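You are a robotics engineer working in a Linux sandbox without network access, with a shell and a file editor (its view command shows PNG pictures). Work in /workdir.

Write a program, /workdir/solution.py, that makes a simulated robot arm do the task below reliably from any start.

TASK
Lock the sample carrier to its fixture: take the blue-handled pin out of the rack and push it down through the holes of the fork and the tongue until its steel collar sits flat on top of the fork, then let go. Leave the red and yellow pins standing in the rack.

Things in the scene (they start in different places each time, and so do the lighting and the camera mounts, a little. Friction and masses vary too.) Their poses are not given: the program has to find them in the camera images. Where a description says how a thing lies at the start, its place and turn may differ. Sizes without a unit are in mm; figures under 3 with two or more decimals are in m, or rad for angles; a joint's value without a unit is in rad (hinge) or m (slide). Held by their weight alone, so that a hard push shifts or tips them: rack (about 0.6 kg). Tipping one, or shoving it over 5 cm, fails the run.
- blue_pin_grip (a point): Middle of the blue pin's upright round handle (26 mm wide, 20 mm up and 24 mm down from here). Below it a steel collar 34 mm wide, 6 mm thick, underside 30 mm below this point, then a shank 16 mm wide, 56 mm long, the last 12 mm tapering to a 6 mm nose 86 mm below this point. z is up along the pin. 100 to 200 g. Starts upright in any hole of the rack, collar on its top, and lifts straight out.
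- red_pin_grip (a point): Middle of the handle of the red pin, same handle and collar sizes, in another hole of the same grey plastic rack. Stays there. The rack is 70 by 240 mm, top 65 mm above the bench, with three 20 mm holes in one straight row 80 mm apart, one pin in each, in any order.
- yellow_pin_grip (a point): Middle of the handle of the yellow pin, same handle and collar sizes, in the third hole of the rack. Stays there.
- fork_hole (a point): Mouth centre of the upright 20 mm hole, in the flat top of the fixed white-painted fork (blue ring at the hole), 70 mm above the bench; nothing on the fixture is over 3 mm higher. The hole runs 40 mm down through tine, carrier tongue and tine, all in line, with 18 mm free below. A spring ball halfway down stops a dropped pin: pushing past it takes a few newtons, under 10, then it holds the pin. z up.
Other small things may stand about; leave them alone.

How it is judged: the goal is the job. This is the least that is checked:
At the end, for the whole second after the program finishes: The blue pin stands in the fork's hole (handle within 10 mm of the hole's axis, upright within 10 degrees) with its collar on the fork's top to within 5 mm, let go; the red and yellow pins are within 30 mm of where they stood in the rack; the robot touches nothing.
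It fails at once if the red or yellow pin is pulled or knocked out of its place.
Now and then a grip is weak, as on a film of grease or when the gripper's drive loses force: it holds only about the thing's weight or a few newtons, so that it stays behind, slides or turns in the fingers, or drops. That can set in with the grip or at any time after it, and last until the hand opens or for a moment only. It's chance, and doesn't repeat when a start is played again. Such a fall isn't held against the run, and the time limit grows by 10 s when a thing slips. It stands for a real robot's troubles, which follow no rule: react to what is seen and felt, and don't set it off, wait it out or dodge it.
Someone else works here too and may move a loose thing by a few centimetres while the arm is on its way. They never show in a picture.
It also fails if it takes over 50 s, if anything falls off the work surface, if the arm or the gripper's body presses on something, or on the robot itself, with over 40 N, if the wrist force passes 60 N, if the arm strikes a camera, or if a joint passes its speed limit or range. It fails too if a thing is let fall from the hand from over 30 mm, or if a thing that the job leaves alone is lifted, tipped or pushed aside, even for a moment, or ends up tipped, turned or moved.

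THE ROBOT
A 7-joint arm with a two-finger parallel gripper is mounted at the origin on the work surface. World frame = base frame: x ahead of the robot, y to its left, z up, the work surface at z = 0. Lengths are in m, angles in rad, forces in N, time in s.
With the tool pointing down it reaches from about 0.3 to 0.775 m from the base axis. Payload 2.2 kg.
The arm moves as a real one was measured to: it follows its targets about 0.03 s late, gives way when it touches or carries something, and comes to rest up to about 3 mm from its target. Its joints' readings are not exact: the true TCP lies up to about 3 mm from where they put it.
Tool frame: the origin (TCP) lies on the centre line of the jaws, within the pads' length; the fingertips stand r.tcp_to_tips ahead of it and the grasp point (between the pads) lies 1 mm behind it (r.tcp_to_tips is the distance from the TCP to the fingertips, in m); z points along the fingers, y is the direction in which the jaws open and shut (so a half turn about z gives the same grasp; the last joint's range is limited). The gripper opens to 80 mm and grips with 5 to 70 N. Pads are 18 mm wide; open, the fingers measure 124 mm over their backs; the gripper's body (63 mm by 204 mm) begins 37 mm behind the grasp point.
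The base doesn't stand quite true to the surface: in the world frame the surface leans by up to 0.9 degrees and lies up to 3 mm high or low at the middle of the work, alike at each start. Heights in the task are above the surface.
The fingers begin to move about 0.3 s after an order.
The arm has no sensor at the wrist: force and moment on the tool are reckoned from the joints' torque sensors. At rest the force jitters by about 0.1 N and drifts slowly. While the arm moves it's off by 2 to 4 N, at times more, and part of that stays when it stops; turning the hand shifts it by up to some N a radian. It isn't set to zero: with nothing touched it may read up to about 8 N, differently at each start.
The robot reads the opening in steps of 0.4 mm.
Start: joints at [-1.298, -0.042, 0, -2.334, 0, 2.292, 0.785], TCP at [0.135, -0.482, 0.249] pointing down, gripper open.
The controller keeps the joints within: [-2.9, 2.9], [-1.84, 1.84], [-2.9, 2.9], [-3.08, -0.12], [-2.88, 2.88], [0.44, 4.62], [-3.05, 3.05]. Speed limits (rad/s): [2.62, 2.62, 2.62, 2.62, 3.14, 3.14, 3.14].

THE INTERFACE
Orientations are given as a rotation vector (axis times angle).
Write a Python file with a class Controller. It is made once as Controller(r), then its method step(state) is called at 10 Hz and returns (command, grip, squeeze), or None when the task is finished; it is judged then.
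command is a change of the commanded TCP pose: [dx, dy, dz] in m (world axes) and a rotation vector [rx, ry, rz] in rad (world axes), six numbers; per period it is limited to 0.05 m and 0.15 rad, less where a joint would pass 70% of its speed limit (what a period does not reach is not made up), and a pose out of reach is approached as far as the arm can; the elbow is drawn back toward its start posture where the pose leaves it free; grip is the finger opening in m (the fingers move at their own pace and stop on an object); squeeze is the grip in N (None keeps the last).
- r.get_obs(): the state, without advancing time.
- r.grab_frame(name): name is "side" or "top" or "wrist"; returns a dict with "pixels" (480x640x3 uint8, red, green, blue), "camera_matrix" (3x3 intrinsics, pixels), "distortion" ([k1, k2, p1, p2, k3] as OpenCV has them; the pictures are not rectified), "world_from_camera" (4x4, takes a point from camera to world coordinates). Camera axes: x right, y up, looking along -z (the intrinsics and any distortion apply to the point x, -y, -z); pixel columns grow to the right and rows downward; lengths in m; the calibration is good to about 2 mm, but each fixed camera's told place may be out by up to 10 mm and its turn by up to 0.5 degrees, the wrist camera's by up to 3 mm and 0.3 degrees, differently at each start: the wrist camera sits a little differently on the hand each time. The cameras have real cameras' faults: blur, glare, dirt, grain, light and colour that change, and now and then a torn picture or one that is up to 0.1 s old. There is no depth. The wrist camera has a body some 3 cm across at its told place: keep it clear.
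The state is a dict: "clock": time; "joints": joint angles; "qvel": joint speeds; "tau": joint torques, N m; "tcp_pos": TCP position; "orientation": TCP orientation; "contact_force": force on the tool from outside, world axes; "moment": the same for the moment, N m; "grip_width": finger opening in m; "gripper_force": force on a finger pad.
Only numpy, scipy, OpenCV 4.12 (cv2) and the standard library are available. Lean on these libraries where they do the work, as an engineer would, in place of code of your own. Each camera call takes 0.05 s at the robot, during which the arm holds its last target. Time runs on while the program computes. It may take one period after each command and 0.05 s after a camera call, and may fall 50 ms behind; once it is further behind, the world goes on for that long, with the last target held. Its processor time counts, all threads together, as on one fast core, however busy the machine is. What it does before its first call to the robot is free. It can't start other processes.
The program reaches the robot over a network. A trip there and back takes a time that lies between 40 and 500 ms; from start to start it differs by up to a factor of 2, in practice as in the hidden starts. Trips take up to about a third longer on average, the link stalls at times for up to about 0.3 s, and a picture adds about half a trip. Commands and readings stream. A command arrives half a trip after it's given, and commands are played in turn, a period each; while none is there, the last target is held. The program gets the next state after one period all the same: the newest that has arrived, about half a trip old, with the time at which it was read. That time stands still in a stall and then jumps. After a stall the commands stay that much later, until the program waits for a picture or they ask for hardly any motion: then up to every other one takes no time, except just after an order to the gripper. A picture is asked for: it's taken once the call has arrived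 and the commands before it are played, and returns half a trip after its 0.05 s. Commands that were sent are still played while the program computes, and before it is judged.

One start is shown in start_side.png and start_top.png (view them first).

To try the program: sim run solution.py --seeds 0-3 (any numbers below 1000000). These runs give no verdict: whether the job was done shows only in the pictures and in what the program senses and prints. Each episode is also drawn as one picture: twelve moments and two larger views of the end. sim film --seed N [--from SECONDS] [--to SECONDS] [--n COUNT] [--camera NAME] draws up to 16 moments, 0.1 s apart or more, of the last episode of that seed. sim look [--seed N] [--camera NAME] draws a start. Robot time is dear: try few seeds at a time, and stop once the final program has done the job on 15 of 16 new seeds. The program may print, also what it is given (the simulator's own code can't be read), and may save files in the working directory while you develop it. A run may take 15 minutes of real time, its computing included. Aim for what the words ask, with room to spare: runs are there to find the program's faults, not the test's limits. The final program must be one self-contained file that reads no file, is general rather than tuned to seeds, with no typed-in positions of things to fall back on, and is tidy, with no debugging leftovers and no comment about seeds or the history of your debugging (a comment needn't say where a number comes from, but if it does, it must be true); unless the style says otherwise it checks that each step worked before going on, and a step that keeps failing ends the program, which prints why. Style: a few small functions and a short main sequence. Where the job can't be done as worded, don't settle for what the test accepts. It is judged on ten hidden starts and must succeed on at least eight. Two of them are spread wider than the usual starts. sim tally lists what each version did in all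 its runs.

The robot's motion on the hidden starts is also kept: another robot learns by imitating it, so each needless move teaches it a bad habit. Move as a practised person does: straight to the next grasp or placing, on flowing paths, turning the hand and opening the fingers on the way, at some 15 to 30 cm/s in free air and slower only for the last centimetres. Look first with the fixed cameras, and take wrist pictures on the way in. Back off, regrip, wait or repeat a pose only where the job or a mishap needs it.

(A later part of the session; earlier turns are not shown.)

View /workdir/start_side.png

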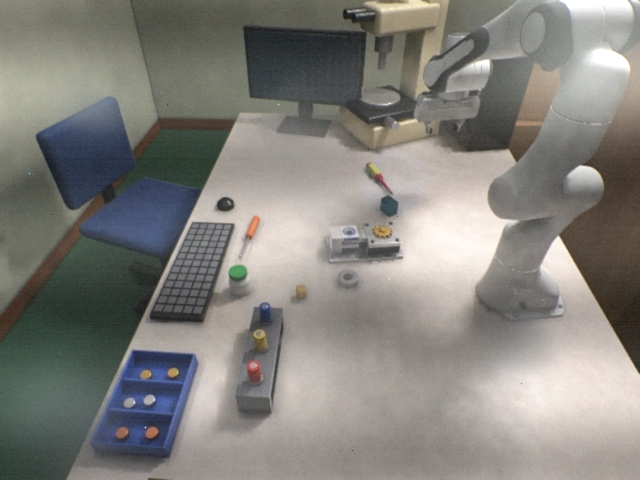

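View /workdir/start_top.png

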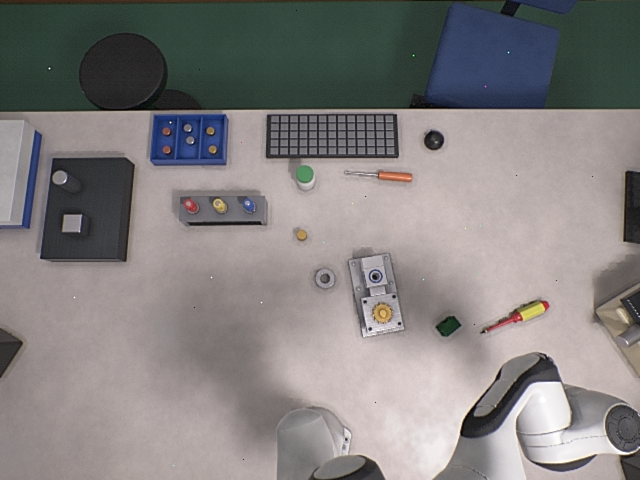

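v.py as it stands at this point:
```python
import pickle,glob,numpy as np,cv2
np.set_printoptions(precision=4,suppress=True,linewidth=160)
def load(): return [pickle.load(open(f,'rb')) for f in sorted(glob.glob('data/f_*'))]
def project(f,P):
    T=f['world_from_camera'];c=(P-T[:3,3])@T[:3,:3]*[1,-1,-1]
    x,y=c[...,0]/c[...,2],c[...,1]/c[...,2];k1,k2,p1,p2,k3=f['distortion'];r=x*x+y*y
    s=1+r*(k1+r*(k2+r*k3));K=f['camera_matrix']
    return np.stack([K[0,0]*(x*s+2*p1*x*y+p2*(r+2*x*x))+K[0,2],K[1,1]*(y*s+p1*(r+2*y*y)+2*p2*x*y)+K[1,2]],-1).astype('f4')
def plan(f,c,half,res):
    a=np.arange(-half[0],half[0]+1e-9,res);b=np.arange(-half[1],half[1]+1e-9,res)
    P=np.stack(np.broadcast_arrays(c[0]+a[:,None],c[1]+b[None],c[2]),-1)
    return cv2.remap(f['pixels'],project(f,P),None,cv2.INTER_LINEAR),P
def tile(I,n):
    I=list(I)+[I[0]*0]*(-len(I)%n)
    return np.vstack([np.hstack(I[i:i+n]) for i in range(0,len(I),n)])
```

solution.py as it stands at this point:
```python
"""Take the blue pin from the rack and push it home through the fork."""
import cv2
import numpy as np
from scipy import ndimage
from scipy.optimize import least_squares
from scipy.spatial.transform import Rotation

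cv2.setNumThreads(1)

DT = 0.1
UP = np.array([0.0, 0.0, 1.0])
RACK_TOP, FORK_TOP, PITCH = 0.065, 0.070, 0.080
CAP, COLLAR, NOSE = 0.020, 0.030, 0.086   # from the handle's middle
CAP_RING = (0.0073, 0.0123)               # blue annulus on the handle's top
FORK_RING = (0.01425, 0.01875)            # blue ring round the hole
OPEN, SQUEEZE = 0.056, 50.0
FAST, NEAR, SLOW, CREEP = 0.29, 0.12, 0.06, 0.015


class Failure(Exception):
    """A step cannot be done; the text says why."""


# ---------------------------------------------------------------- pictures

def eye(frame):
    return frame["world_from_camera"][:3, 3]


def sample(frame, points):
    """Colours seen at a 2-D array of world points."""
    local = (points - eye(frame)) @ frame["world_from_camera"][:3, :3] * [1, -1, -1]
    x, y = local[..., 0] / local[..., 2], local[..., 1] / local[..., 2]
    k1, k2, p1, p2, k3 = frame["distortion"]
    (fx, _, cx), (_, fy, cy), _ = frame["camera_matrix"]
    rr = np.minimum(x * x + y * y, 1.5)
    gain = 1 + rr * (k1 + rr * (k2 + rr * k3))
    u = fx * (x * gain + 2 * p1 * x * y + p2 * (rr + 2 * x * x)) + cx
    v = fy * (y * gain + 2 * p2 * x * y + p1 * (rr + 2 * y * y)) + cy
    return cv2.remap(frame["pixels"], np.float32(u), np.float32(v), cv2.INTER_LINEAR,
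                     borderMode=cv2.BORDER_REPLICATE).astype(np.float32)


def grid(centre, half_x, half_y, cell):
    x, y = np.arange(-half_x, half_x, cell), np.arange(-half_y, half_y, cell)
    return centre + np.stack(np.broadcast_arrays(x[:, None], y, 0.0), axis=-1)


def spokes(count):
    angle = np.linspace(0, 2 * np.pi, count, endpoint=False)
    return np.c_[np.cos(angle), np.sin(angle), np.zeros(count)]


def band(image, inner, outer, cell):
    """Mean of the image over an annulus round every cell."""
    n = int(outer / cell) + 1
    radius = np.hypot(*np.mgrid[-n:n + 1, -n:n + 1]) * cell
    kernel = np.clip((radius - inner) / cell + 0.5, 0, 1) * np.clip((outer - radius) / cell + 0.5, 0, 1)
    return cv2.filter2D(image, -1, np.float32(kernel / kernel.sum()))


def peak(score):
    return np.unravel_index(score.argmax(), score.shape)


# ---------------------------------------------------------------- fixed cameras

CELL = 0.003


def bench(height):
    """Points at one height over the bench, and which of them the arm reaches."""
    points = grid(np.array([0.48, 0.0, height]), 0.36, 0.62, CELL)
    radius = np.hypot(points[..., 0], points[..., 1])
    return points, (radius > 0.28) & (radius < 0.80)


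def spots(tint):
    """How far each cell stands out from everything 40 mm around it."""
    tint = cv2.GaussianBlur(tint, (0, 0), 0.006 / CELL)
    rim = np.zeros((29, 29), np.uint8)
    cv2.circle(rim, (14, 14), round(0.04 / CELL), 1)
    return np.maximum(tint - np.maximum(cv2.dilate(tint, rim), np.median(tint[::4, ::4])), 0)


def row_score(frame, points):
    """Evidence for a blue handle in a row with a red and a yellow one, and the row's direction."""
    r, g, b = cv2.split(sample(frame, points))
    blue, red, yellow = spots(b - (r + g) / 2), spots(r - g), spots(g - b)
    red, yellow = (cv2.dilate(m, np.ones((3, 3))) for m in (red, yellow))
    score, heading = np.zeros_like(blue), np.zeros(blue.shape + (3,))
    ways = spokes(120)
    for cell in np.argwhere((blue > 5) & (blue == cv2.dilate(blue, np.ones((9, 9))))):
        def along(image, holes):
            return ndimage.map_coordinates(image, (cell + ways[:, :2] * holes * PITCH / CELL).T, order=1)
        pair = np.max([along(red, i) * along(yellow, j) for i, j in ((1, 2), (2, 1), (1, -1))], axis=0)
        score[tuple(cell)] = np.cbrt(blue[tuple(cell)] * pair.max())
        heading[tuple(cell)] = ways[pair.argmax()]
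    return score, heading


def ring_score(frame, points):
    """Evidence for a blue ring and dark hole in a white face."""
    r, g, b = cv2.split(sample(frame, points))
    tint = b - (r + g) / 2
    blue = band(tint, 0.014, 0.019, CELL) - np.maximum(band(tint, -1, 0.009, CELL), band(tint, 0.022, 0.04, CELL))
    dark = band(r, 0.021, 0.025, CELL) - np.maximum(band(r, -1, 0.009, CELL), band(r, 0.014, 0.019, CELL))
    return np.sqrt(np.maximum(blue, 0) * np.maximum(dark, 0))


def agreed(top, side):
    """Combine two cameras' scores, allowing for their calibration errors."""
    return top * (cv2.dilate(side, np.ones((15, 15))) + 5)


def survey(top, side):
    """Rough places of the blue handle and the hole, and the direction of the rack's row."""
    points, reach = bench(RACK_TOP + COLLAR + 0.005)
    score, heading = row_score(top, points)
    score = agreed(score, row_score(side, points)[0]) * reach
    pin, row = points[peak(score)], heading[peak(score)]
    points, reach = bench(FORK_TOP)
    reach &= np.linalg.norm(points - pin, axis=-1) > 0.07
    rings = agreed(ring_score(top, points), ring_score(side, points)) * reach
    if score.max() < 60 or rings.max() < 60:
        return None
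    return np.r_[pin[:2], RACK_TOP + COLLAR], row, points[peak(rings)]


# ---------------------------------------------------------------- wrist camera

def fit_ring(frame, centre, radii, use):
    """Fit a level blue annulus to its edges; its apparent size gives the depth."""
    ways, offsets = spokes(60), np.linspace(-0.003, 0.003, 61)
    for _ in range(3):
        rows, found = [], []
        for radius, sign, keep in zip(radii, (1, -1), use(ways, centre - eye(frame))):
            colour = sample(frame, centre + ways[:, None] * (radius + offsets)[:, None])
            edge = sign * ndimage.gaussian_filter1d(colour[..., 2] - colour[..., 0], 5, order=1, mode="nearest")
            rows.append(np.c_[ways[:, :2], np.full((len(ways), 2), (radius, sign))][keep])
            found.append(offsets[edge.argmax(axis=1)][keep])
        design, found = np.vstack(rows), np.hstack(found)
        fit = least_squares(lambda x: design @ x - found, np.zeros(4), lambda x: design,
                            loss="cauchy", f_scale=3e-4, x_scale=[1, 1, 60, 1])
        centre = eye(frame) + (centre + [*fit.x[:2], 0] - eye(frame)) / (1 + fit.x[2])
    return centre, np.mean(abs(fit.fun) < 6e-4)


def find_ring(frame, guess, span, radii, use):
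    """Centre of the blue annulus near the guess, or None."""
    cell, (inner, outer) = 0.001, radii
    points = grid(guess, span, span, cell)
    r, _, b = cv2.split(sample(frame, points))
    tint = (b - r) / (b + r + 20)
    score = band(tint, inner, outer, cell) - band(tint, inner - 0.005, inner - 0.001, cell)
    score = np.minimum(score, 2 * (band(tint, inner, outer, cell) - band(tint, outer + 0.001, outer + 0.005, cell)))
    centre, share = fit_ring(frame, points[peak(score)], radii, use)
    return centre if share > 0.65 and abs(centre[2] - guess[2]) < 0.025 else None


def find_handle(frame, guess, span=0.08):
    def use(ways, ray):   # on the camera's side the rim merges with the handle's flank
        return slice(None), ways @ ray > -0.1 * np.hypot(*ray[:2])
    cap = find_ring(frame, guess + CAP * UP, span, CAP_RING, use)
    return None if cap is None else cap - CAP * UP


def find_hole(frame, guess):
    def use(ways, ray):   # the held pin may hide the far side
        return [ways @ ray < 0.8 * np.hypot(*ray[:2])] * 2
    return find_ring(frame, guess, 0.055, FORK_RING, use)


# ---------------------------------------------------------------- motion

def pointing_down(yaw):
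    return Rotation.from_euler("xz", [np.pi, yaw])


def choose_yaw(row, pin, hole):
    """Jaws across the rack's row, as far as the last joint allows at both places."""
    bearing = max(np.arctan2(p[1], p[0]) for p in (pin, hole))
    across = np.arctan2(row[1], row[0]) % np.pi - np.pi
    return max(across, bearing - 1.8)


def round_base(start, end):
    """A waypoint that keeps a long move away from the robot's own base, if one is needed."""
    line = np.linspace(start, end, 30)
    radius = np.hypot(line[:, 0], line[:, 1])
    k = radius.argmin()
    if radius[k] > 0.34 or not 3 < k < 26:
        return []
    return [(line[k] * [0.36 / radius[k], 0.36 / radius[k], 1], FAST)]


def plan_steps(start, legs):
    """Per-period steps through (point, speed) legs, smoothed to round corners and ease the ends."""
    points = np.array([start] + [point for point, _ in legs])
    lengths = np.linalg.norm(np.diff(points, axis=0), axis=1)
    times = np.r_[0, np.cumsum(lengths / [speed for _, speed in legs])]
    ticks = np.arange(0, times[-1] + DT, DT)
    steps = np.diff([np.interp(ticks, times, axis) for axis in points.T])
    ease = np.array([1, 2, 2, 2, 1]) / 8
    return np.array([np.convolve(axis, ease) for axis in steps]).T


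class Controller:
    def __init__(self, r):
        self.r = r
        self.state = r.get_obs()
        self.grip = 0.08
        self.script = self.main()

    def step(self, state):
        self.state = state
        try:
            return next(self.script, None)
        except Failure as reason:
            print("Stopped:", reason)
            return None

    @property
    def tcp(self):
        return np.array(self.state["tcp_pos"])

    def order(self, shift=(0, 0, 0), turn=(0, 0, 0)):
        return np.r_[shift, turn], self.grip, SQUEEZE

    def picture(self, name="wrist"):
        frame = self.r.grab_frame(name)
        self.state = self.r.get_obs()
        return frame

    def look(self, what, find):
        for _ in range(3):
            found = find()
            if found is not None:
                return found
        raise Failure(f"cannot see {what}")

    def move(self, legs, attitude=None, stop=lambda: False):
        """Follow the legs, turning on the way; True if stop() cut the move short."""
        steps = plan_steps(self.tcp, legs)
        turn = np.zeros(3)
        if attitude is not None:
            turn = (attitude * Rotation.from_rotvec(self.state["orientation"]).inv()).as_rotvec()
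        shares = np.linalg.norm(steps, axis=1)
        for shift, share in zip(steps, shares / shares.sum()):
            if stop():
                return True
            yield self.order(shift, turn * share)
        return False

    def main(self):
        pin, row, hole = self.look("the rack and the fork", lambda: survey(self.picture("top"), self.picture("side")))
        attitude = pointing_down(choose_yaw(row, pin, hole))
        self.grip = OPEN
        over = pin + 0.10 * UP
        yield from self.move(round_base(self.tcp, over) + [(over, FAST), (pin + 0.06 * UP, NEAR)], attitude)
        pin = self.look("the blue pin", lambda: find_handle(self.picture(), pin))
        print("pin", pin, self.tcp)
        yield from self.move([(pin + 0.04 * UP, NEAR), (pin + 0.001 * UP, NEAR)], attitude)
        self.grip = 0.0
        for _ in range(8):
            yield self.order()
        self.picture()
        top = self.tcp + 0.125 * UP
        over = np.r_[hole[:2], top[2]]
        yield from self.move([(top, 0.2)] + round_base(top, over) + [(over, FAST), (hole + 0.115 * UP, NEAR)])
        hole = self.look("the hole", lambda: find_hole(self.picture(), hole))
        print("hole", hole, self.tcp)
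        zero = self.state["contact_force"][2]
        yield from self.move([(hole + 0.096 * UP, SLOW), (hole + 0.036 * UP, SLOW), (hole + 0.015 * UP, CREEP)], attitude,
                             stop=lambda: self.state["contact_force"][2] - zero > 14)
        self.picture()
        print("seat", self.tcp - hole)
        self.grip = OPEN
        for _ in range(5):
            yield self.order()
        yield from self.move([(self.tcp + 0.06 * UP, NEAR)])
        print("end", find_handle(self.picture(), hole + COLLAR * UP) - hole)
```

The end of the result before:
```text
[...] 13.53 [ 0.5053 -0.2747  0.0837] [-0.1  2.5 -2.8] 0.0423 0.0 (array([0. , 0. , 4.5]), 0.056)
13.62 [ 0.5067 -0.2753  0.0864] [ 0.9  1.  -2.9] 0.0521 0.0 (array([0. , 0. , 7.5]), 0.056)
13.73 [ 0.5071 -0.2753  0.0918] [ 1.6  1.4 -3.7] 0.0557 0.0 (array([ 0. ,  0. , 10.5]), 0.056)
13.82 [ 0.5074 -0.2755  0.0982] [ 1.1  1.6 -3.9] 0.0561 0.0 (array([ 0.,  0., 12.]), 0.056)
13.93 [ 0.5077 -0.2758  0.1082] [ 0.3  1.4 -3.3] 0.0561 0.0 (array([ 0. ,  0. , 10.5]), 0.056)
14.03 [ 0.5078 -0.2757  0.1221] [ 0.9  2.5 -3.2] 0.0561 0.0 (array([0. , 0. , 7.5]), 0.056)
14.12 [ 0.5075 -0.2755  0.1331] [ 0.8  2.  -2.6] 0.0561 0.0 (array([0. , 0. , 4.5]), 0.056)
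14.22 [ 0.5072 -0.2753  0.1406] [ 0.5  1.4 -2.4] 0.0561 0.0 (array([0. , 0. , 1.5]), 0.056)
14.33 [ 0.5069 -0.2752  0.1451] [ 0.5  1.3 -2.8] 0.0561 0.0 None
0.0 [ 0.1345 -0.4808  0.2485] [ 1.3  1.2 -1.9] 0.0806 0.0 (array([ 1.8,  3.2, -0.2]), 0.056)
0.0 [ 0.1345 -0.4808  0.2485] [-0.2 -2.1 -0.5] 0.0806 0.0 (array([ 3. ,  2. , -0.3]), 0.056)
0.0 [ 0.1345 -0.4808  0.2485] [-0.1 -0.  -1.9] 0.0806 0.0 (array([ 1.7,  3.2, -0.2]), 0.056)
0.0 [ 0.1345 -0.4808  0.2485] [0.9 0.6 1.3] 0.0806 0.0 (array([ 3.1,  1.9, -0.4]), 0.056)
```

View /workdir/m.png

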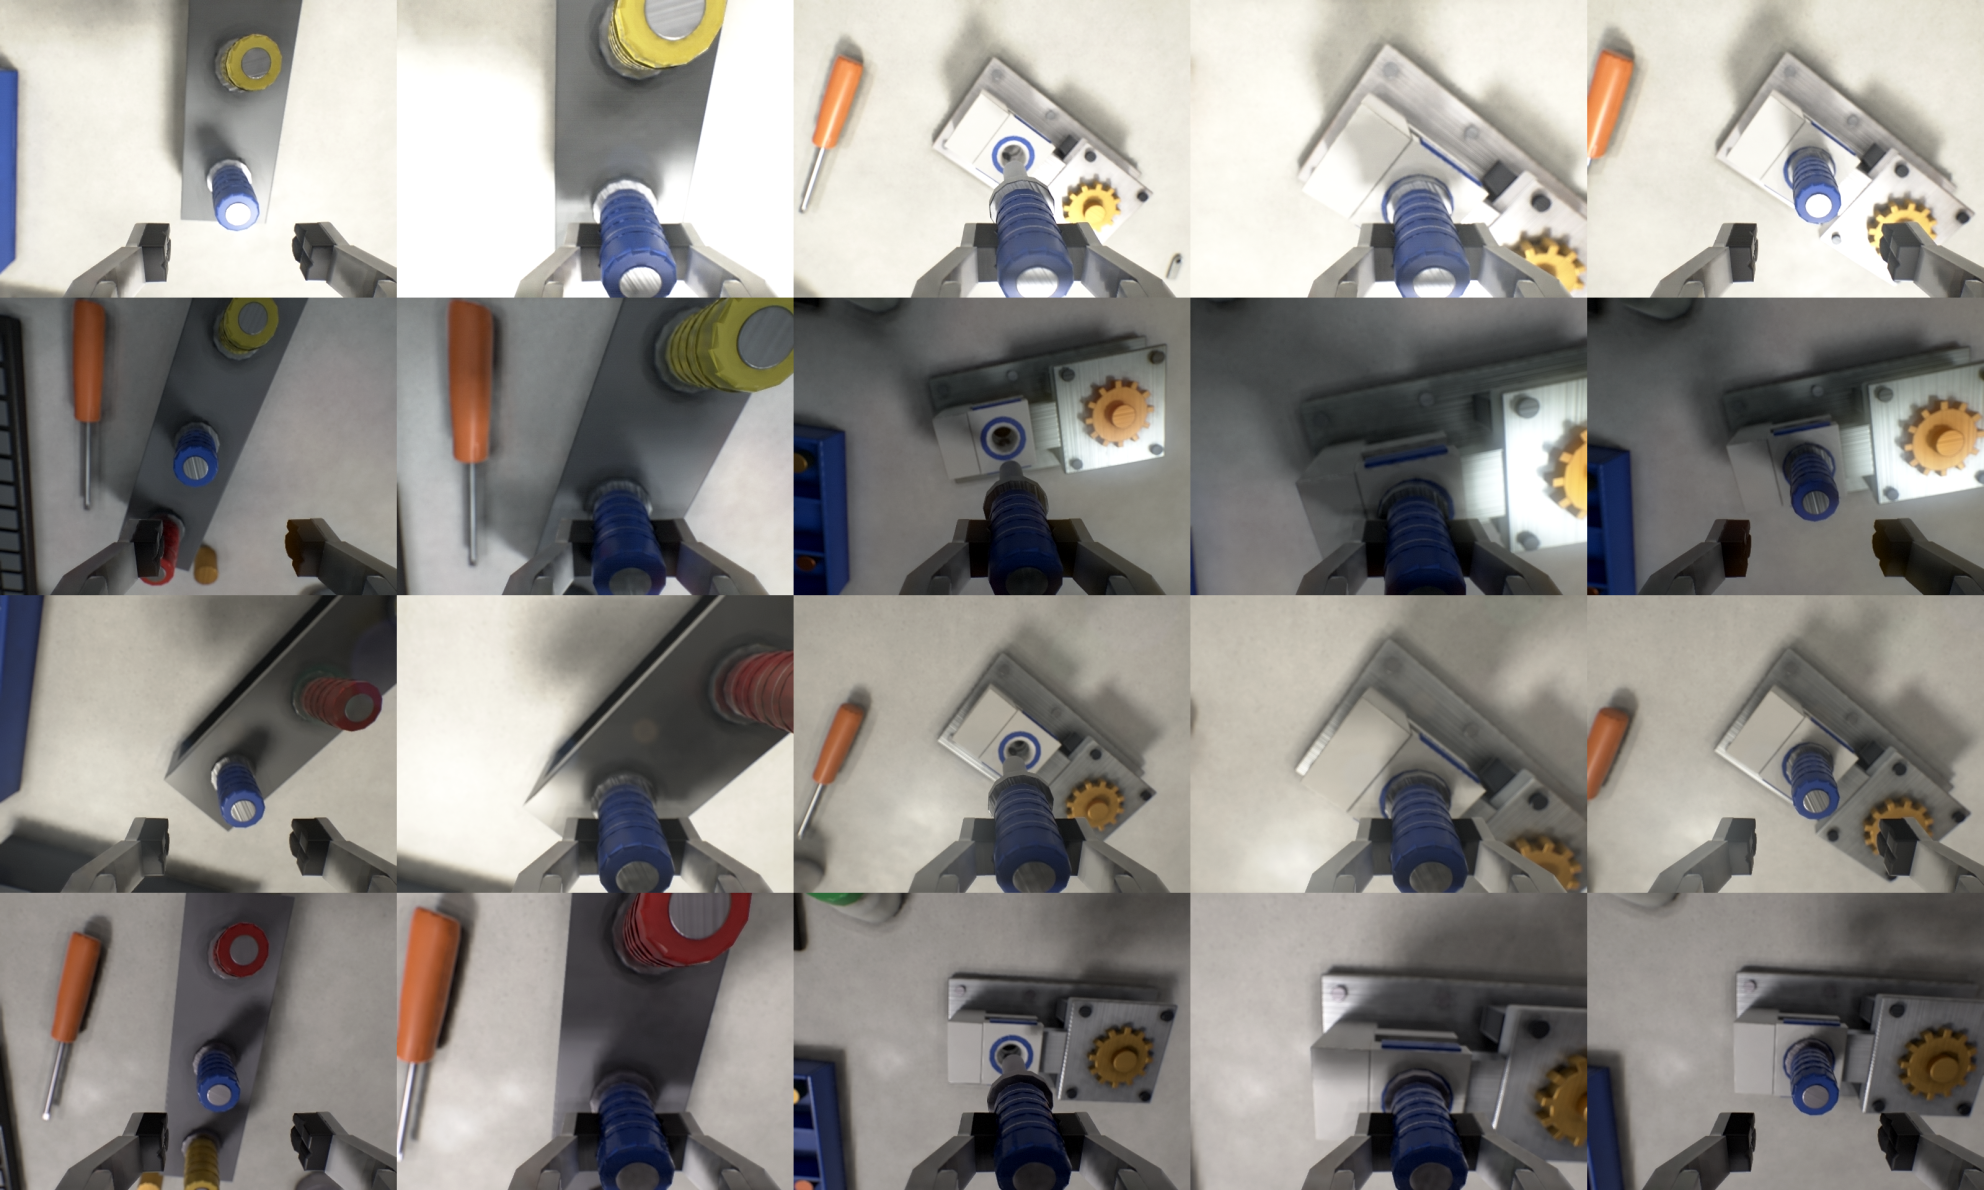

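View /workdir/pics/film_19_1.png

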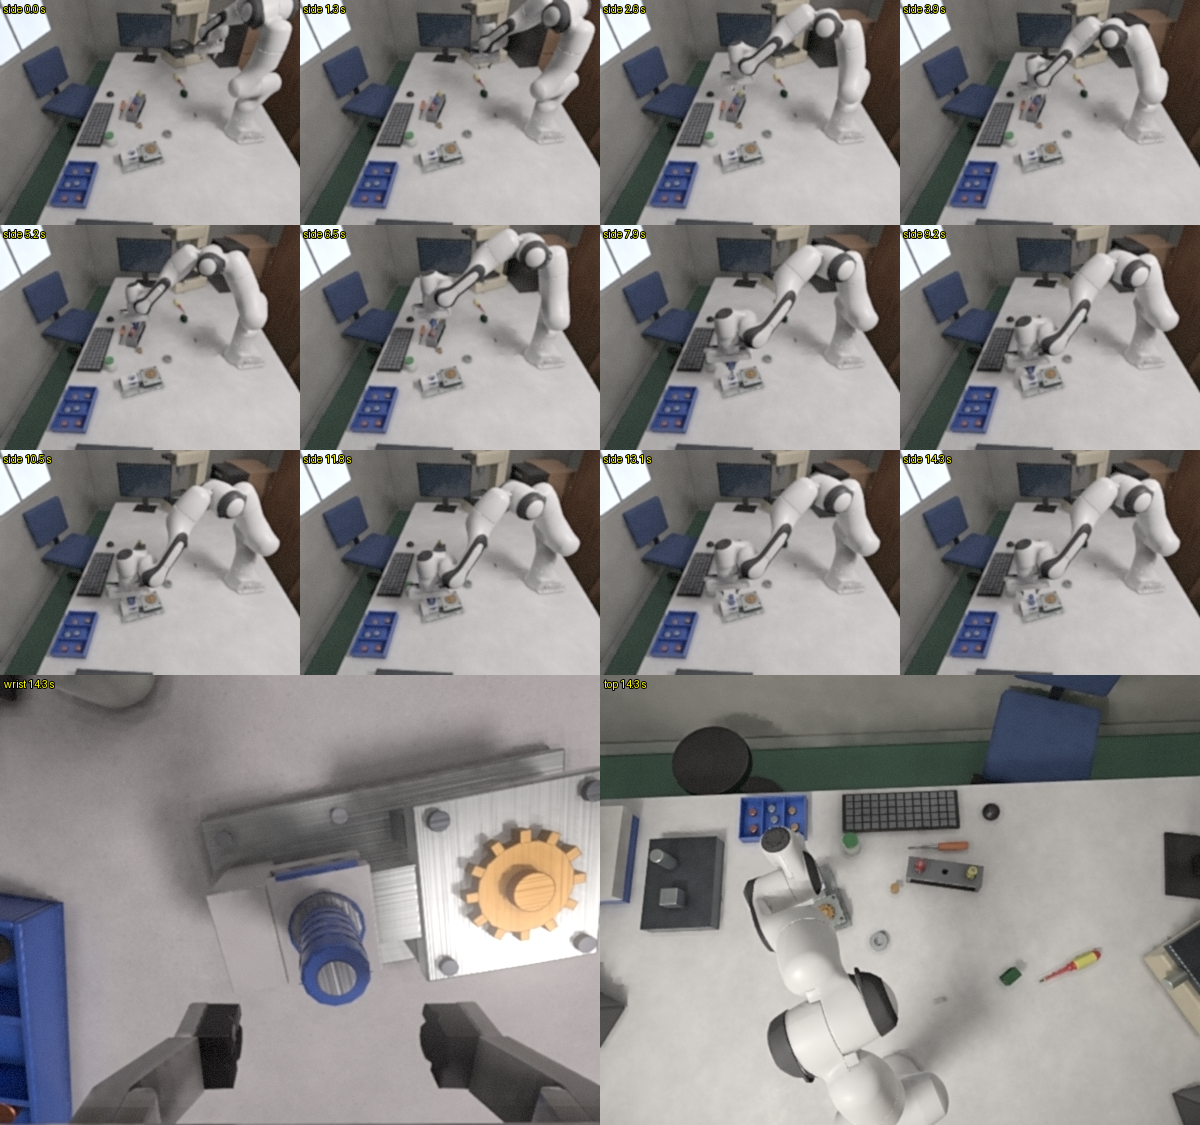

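```bash
cd /workdir; python3 - <<'E'
s=open('solution.py').read()
s=s.replace("FORK_RING = (0.01425, 0.01875)  ","FORK_RING = (0.0146, 0.0190)    ")
s=s.replace("OPEN, SQUEEZE = 0.056, 50.0","OPEN, SQUEEZE, PUSH = 0.052, 50.0, 12.0").replace("0.06, 0.015","0.06, 0.02")
s=s.replace('''class Failure(Exception):
    """A step cannot be done; the text says why."""''','''class Mishap(Exception):
    """A step did not work; the text says why."""''')
s=s.replace('''# ---------------------------------------------------------------- motion
''','''def find_held(frame, tcp):
    """Middle of the upright handle between the fingers, from its blue outline."""
    front = (eye(frame) - tcp) * [1, 1, 0]
    front /= np.linalg.norm(front)
    across = np.cross(UP, front)
    down, side = np.arange(0.01, 0.07, 0.0005), np.arange(-0.02, 0.0201, 0.0005)

    def blue(points):
        r, _, b = cv2.split(cv2.blur(sample(frame, points), (3, 3)))
        return (b - r) / (b + r + 10)
    flank = blue(tcp + 0.013 * front - down[:, None, None] * UP + side[32:49, None] * across).mean(axis=1)
    end = down[np.argmax(flank < 0.5 * np.median(flank[:16]))]
    cut = blue(tcp - down[:5, None, None] * UP + side[:, None] * across).mean(axis=0)
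    return tcp + side[cut > 0.5 * cut.max()].mean() * across - (end - 0.024) * UP


# ---------------------------------------------------------------- motion
''')
open('solution.py','w').write(s)
E
cat > t4.py <<'E'
from v import *
import solution as S
for fn in sorted(glob.glob('data/r_*')):
  log,pics=pickle.load(open(fn,'rb'))
  for n,f,o in pics:
    if n=='wrist' and .02<o['grip_width']<.03: print(fn[-10:],o['clock'],((S.find_held(f,o['tcp_pos'])-o['tcp_pos'])*1e3).round(1))
def two(m,P):
    i=S.peak(m);a=m[i];m=m*(np.linalg.norm(P-P[i],axis=2)>.05);return P[i][:2],round(float(a)),round(float(m.max())),P[S.peak(m)][:2]
for d in load():
    pin=S.survey(d['top'],d['side'])[0]
    Q,re=S.bench(.07);re&=np.linalg.norm(Q-pin,axis=2)>.07;c,e=S.ring_score(d['top'],Q),S.ring_score(d['side'],Q)
    print(two(c*re,Q),two(S.agreed(c,e)*re,Q)[1:])
E
python3 t4.py
```

```text
149977.pkl 4.8583 [0.5 0.1 2.5]
149977.pkl 7.8083 [-0.1 -0.  -3.5]
149977.pkl 10.7417 [ 2.4  0.7 -2.5]
427412.pkl 6.3917 [-1.1 -0.5  1. ]
427412.pkl 9.9583 [-0.7 -0.3 -0. ]
427412.pkl 12.9333 [-0.9 -0.4  0.5]
591688.pkl 5.1083 [1.7 0.6 2. ]
591688.pkl 8.0667 [2.8 1.  0.5]
591688.pkl 11.4333 [2.6 0.9 6.5]
067761.pkl 6.7083 [-0.4 -0.2  0.5]
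067761.pkl 10.7333 [ 0.   0.  -0.5]
067761.pkl 13.675 [ 0.   0.  -0.5]
(array([ 0.522, -0.317]), 34, 15, array([0.498, 0.538])) (653, 87, array([0.546, 0.538]))
(array([ 0.51 , -0.278]), 44, 11, array([ 0.18 , -0.599])) (1022, 61, array([ 0.18 , -0.599]))
(array([0.585, 0.247]), 45, 11, array([ 0.177, -0.584])) (1930, 110, array([0.513, 0.256]))
(array([0.567, 0.208]), 27, 12, array([0.744, 0.283])) (1101, 159, array([0.744, 0.283]))
(array([ 0.489, -0.242]), 33, 9, array([ 0.459, -0.191])) (276, 56, array([ 0.459, -0.191]))
(array([0.423, 0.181]), 45, 12, array([0.756, 0.253])) (1084, 74, array([0.381, 0.148]))
(array([ 0.621, -0.17 ]), 33, 14, array([ 0.291, -0.371])) (731, 68, array([ 0.291, -0.371]))
(array([0.591, 0.295]), 39, 13, array([ 0.186, -0.599])) (1631, 88, array([ 0.276, -0.347]))
(array([ 0.468, -0.218]), 33, 9, array([ 0.363, -0.005])) (783, 49, array([ 0.363, -0.005]))
(array([0.465, 0.373]), 28, 20, array([ 0.192, -0.59 ])) (1540, 109, array([ 0.192, -0.593]))
(array([ 0.489, -0.266]), 47, 13, array([0.423, 0.046])) (1016, 67, array([0.423, 0.046]))
(array([ 0.444, -0.35 ]), 30, 8, array([0.723, 0.271])) (648, 85, array([ 0.744, -0.002]))
```

```bash
cd /workdir; cat > t5.py <<'E'
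from v import *
import solution as S
UP=S.UP
O=[]
for fn in sorted(glob.glob('data/r_*')):
  log,pics=pickle.load(open(fn,'rb'))
  for n,f,o in pics:
    if n=='wrist' and .02<o['grip_width']<.03:
      tcp=o['tcp_pos'];front=(S.eye(f)-tcp)*[1,1,0];front/=np.linalg.norm(front);ac=np.cross(UP,front)
      down,side=np.arange(-.02,.07,.00025),np.arange(-.025,.0251,.00025)
      c=S.sample(f,tcp+.013*front-down[:,None,None]*UP+side[:,None]*ac);r,g,b=cv2.split(c)
      G=lambda x:cv2.cvtColor(np.clip(x/np.percentile(x,95)*220,0,255).astype('u1'),8)
      O.append(np.vstack([np.clip(c[...,::-1]*1.5,0,255).astype('u1'),G(b-r),G((b-r)/(b+r+10))]))
cv2.imwrite('m.png',tile(O[:9],9))
E
python3 t5.py
```

View /workdir/m.png

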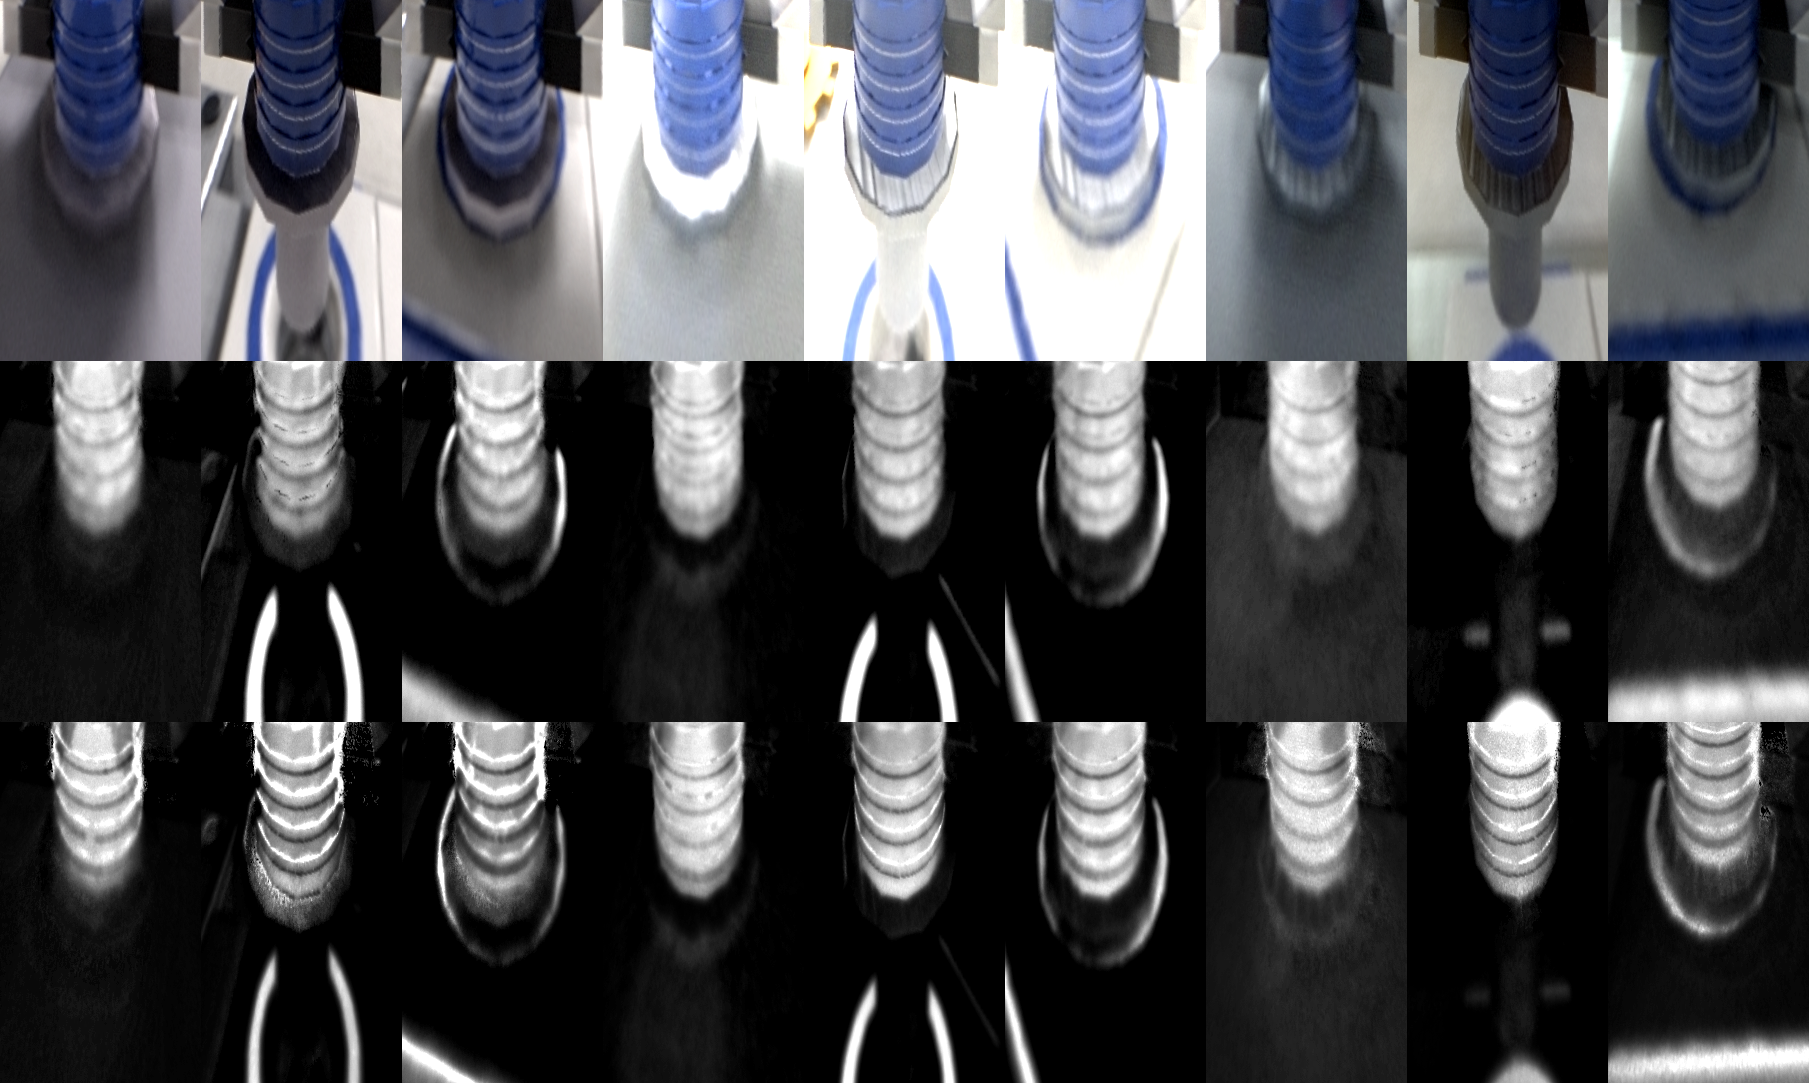

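```bash
cd /workdir; python3 - <<'E'
s=open('solution.py').read()
a=s.index('    down, side = np.arange(0.01');b=s.index('# ---------------------------------------------------------------- motion')
s=s[:a]+'''    down, side = np.arange(0.005, 0.07, 0.0005), np.linspace(-0.02, 0.02, 81)
    r, _, b = cv2.split(sample(frame, tcp + 0.013 * front - down[:, None, None] * UP + side[:, None] * across))
    blue = cv2.blur(b - r, (3, 9))
    flank = blue[:, 32:49].mean(axis=1)
    end = down[np.argmax(flank < 0.5 * flank[:16].mean())]
    cut = blue[:12].mean(axis=0)
    if flank[:16].mean() < 8 or not 0.012 < end < 0.058:
        return None
    return tcp + 1.2 * side[cut > 0.5 * cut.max()].mean() * across - (end - 0.024) * UP


'''+s[b:]
s=s.replace("score.max() < 60 or rings.max() < 60","score.max() < 120 or rings.max() < 120")
a=s.index('class Controller:')
s=s[:a]+'''class Controller:
    def __init__(self, r):
        self.r = r
        self.state = r.get_obs()
        self.grip = OPEN
        self.aim = self.tcp       # where the last move would have put the TCP with nothing in the way
        self.attitude = None
        self.script = self.main()

    def step(self, state):
        self.state = state
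        try:
            return next(self.script, None)
        except Mishap as reason:
            print("Stopped:", reason)
            return None

    # ---- senses

    @property
    def tcp(self):
        return np.array(self.state["tcp_pos"])

    def holding(self):
        return 0.021 < self.state["grip_width"] < 0.030

    def pressing(self, newtons):
        """A test for an upward force of this much more than there is now."""
        zero = self.state["contact_force"][2]
        return lambda: self.state["contact_force"][2] - zero > newtons

    def picture(self, name="wrist"):
        frame = self.r.grab_frame(name)
        self.state = self.r.get_obs()
        return frame

    def look(self, what, find):
        for _ in range(3):
            found = find(self.picture())
            if found is not None:
                return found
        raise Mishap(f"cannot see {what}")

    # ---- moves

    def order(self, shift=(0, 0, 0), turn=(0, 0, 0)):
        self.aim = self.aim + shift
        return np.r_[shift, turn], self.grip, SQUEEZE

    def wait(self, done, periods):
        for _ in range(periods):
            if done():
                break
            yield self.order()

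    def move(self, legs, stop=lambda: False, close=False):
        """Follow the legs, turning the hand on the way; True if stop() cut the move short."""
        self.aim = self.tcp
        steps = plan_steps(self.tcp, legs)
        turn = (self.attitude * Rotation.from_rotvec(self.state["orientation"]).inv()).as_rotvec()
        shares = np.linalg.norm(steps, axis=1)
        for k, shift in enumerate(steps):
            if stop():
                return True
            if close and k >= len(steps) - 4:     # the fingers start late
                self.grip = 0.0
            yield self.order(shift, turn * shares[k] / shares.sum())
        return False

    def travel(self, goal, height, stop=lambda: False):
        """Go up, across at a safe height and down to the goal."""
        over = np.r_[goal[:2], max(height, goal[2])]
        legs = [(np.r_[self.tcp[:2], height], LIFT)] if self.tcp[2] < height else []
        legs += round_base(legs[0][0] if legs else self.tcp, over) + [(over, FAST), (goal, NEAR)]
        return (yield from self.move(legs, stop))

    def let_go(self):
        """Open the fingers, first taking back any push so that the hand does not dive."""
        self.grip = OPEN
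        for share in (1 / 3, 1 / 2, 1):
            yield self.order(max(self.tcp[2] - self.aim[2], 0) * share * UP)
        yield from self.wait(lambda: self.state["grip_width"] > 0.028, 12)

    # ---- steps of the job

    def sight(self, pin):
        """Come in over the pin's rough place and find it exactly."""
        for _ in range(3):
            far = np.linalg.norm((pin - self.tcp)[:2]) > 0.06
            yield from self.travel(pin + HOVER * UP, pin[2] + (0.10 if far else HOVER))
            pin = self.look("the blue pin", lambda frame: find_handle(frame, pin))
            if np.linalg.norm((pin - self.tcp)[:2]) < 0.03:
                return pin
        raise Mishap("the blue pin is not where it was seen")

    def grasp(self, pin):
        if (yield from self.move([(pin + 0.04 * UP, NEAR), (pin, NEAR)], self.pressing(10), close=True)):
            raise Mishap("the fingers met something on the way down")
        yield from self.wait(lambda: self.state["gripper_force"] > 4, 15)
        if not self.holding():
            raise Mishap("the fingers did not close on the handle")

    def carry(self, hole):
        """Lift the pin out and bring it over the hole; returns the hole and the pin's offset in the hand."""
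        height = RACK_TOP + COLLAR + CAP + NOSE + 0.03
        yield from self.travel(hole + (NOSE + 0.035) * UP, height, lambda: not self.holding())

        def find(frame):
            if not self.holding():
                raise Mishap("the pin slipped out of the fingers")
            ring, held = find_hole(frame, hole), find_held(frame, self.tcp)
            return None if ring is None or held is None else (ring, held - self.tcp)
        return self.look("the hole and the held pin", find)

    def push(self, hole, offset):
        """Push down until the collar stops the pin, allowing for fingers that slide on the handle."""
        mouth, seat = hole - offset + NOSE * UP, hole - offset + COLLAR * UP
        floor = np.r_[seat[:2], hole[2]]
        legs = [(mouth + 0.012 * UP, NEAR), (seat + 0.004 * UP, SLOW), (floor, CREEP)]
        yield from self.move(legs, self.pressing(PUSH))
        print("push", self.tcp - seat, offset)
        return self.tcp[2] < mouth[2] - 0.015

    def main(self):
        pin, row, hole = self.look("the rack and the fork", lambda frame: survey(self.picture("top"), self.picture("side")))
        self.attitude = pointing_down(choose_yaw(row, pin, hole))
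        p0=pin
        pin = yield from self.sight(pin)
        print("pin", pin, pin-p0)
        yield from self.grasp(pin)
        hole, offset = yield from self.carry(hole)
        print("hole", hole)
        yield from self.push(hole, offset)
        yield from self.let_go()
        yield from self.move([(hole + (COLLAR + HOVER) * UP, LIFT)])
        print("end", find_handle(self.picture(), hole + COLLAR * UP) - hole)
'''
s=s.replace("FAST, NEAR, SLOW, CREEP = 0.29, 0.12,","HOVER = 0.06\nFAST, LIFT, NEAR, SLOW, CREEP = 0.29, 0.2, 0.12,")
s=s.replace('''self.look("the rack and the fork", lambda frame: survey(self.picture("top"), self.picture("side")))''','''self.look("the rack and the fork", survey, ("top", "side"))''')
s=s.replace('''def look(self, what, find):
        for _ in range(3):
            found = find(self.picture())''','''def look(self, what, find, cameras=("wrist",)):
        for _ in range(3):
            found = find(*map(self.picture, cameras))''')
open('solution.py','w').write(s)
E
python3 t4.py | head -12; cat solution.py tail.py > dev.py; sim run dev.py --seeds 4-15 | grep -v drawn
```

```text
149977.pkl 4.8583 [0.  0.  2.5]
149977.pkl 7.8083 [-0.9 -0.3  0.5]
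149977.pkl 10.7417 [1.4 0.4 1. ]
427412.pkl 6.3917 [-1.4 -0.6  1.5]
427412.pkl 9.9583 [-1.4 -0.6  0. ]
427412.pkl 12.9333 [-0.6 -0.3  0. ]
591688.pkl 5.1083 [1.7 0.6 1.5]
591688.pkl 8.0667 [2.3 0.8 2. ]
591688.pkl 11.4333 [-0.5 -0.2  7.5]
067761.pkl 6.7083 [-0.8 -0.4  1.5]
067761.pkl 10.7333 [-1.  -0.6  0. ]
067761.pkl 13.675 [0.7 0.4 0. ]
seed 4: ran (14.67 s, 0.06 s of it while the program computed)
  peaks (forces smoothed over 0.04 s; joint_speed as a share of its limit): {'wrist_N': 19.5, 'joint_speed': 0.31}
  printed:
    /workdir/data/r_1799214148739496693.pkl
    pin [0.4629 0.3562 0.0921] [ 0.0009  0.0132 -0.0029]
    hole [ 0.5016 -0.2422  0.062 ]
    push [-0.0014 -0.0007 -0.0004] [-0.0008 -0.0005  0.0015]
    end [-0.0015 -0.0009  0.0281]
seed 5: ran (13.01 s, 0.06 s of it while the program computed)
  peaks (forces smoothed over 0.04 s; joint_speed as a share of its limit): {'wrist_N': 20.99, 'joint_speed': 0.33}
  printed:
    /workdir/data/r_1799214148765404131.pkl
    pin [ 0.5998 -0.3043  0.0876] [ 0.0118 -0.0053 -0.0074]
    hole [0.4206 0.1831 0.068 ]
    push [-0.0005 -0.0016  0.0033] [-0.0017 -0.0006  0.0035]
    end [-0.0005 -0.0008  0.0285]
seed 6: ran (14.95 s, 0.07 s of it while the program computed)
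  peaks (forces smoothed over 0.04 s; joint_speed as a share of its limit): {'wrist_N': 18.78, 'joint_speed': 0.38}
  printed:
    /workdir/data/r_1799214148763459938.pkl
    pin [0.5548 0.4159 0.0985] [0.0028 0.0129 0.0035]
    hole [ 0.6221 -0.165   0.068 ]
    push [-0.0015 -0.0012 -0.0006] [-0.0023 -0.0015  0.0005]
    end [-0.0007 -0.0012  0.0286]
seed 7: ran (12.31 s, 0.06 s of it while the program computed)
  peaks (forces smoothed over 0.04 s; joint_speed as a share of its limit): {'wrist_N': 15.59, 'joint_speed': 0.28}
  printed:
    /workdir/data/r_1799214148771725301.pkl
    pin [ 0.4867 -0.112   0.0896] [ 0.0067  0.004  -0.0054]
    hole [0.5927 0.2984 0.0723]
    push [-0.     -0.0013 -0.0015] [0.0015 0.001  0.0015]
    end [-0.0014 -0.0019  0.0276]
seed 8: ran (14.69 s, 0.06 s of it while the program computed)
  peaks (forces smoothed over 0.04 s; joint_speed as a share of its limit): {'wrist_N': 30.06, 'joint_speed': 0.35}
  printed:
    /workdir/data/r_1799214160047736483.pkl
    pin [0.5259 0.3129 0.096 ] [-0.0021  0.0179  0.001 ]
    hole [ 0.4689 -0.2102  0.0657]
    push [-0.0023 -0.0008 -0.0004] [-0.0024 -0.0012  0.0005]
    end [-0.0002 -0.0006  0.0281]
seed 9: ran (12.72 s, 0.07 s of it while the program computed)
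  peaks (forces smoothed over 0.04 s; joint_speed as a share of its limit): {'wrist_N': 17.1, 'joint_speed': 0.2}
  printed:
    /workdir/data/r_1799214160700540146.pkl
    pin [ 0.4912 -0.1517  0.0903] [-0.0068 -0.0057 -0.0047]
    hole [0.4472 0.369  0.0727]
    push [ 0.0004 -0.0014  0.0008] [-0.0013 -0.0012  0.0025]
    end [-0.0014 -0.0007  0.0266]
seed 10: ran (16.03 s, 0.06 s of it while the program computed)
  peaks (forces smoothed over 0.04 s; joint_speed as a share of its limit): {'wrist_N': 24.16, 'joint_speed': 0.38}
  printed:
    /workdir/data/r_1799214162256469065.pkl
    pin [0.5956 0.3612 0.0946] [ 0.0016  0.0122 -0.0004]
    hole [ 0.4941 -0.2615  0.0626]
    push [-0.0016 -0.0007 -0.0007] [0.0005 0.0003 0.    ]
    end [-0.0018 -0.0012  0.0293]
seed 11: ran (15.19 s, 0.07 s of it while the program computed)
  peaks (forces smoothed over 0.04 s; joint_speed as a share of its limit): {'wrist_N': 14.77, 'joint_speed': 0.32}
  printed:
    /workdir/data/r_1799214162334379651.pkl
    pin [0.4841 0.289  0.0927] [ 0.0101  0.012  -0.0023]
    hole [ 0.4542 -0.3474  0.0624]
    push [-0.0011 -0.001  -0.0105] [-0.0016 -0.0008  0.002 ]
    end [-0.0016 -0.0003  0.0276]
seed 12: ran (12.27 s, 0.07 s of it while the program computed)
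  peaks (forces smoothed over 0.04 s; joint_speed as a share of its limit): {'wrist_N': 12.69, 'joint_speed': 0.27}
  printed:
    /workdir/data/r_1799214172845677024.pkl
    pin [ 0.4832 -0.2034  0.0906] [ 0.0062 -0.0064 -0.0044]
    hole [0.6139 0.2733 0.073 ]
    push [-0.0001 -0.0018  0.0013] [-0.0003 -0.0001  0.003 ]
    end [-0.0012 -0.0016  0.0281]
seed 13: ran (12.22 s, 0.06 s of it while the program computed)
  peaks (forces smoothed over 0.04 s; joint_speed as a share of its limit): {'wrist_N': 18.88, 'joint_speed': 0.25}
  printed:
    /workdir/data/r_1799214173469329773.pkl
    pin [ 0.6039 -0.2177  0.0914] [-0.0021 -0.0057 -0.0036]
    hole [0.4797 0.178  0.0704]
    push [ 0.0001 -0.0017  0.0028] [-0.0017 -0.0005  0.0025]
    end [-0.0008 -0.0003  0.0278]
seed 14: ran (5.86 s, 0.07 s of it while the program computed)
  peaks (forces smoothed over 0.04 s; joint_speed as a share of its limit): {'wrist_N': 3.32, 'joint_speed': 0.2}
  printed:
    /workdir/data/r_1799214175799448495.pkl
    pin [ 0.4687 -0.3942  0.0874] [ 0.0037 -0.0082 -0.0076]
    Stopped: the pin slipped out of the fingers
seed 15: ran (14.37 s, 0.07 s of it while the program computed)
  peaks (forces smoothed over 0.04 s; joint_speed as a share of its limit): {'wrist_N': 31.59, 'joint_speed': 0.31}
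  printed:
    /workdir/data/r_1799214185206538463.pkl
    pin [0.5165 0.2736 0.0958] [0.0035 0.0056 0.0008]
    hole [ 0.4543 -0.1809  0.0667]
    push [-0.0004 -0.0008  0.001 ] [0.0027 0.0012 0.0025]
    end [-0.0021 -0.001   0.0281]
12 run
```

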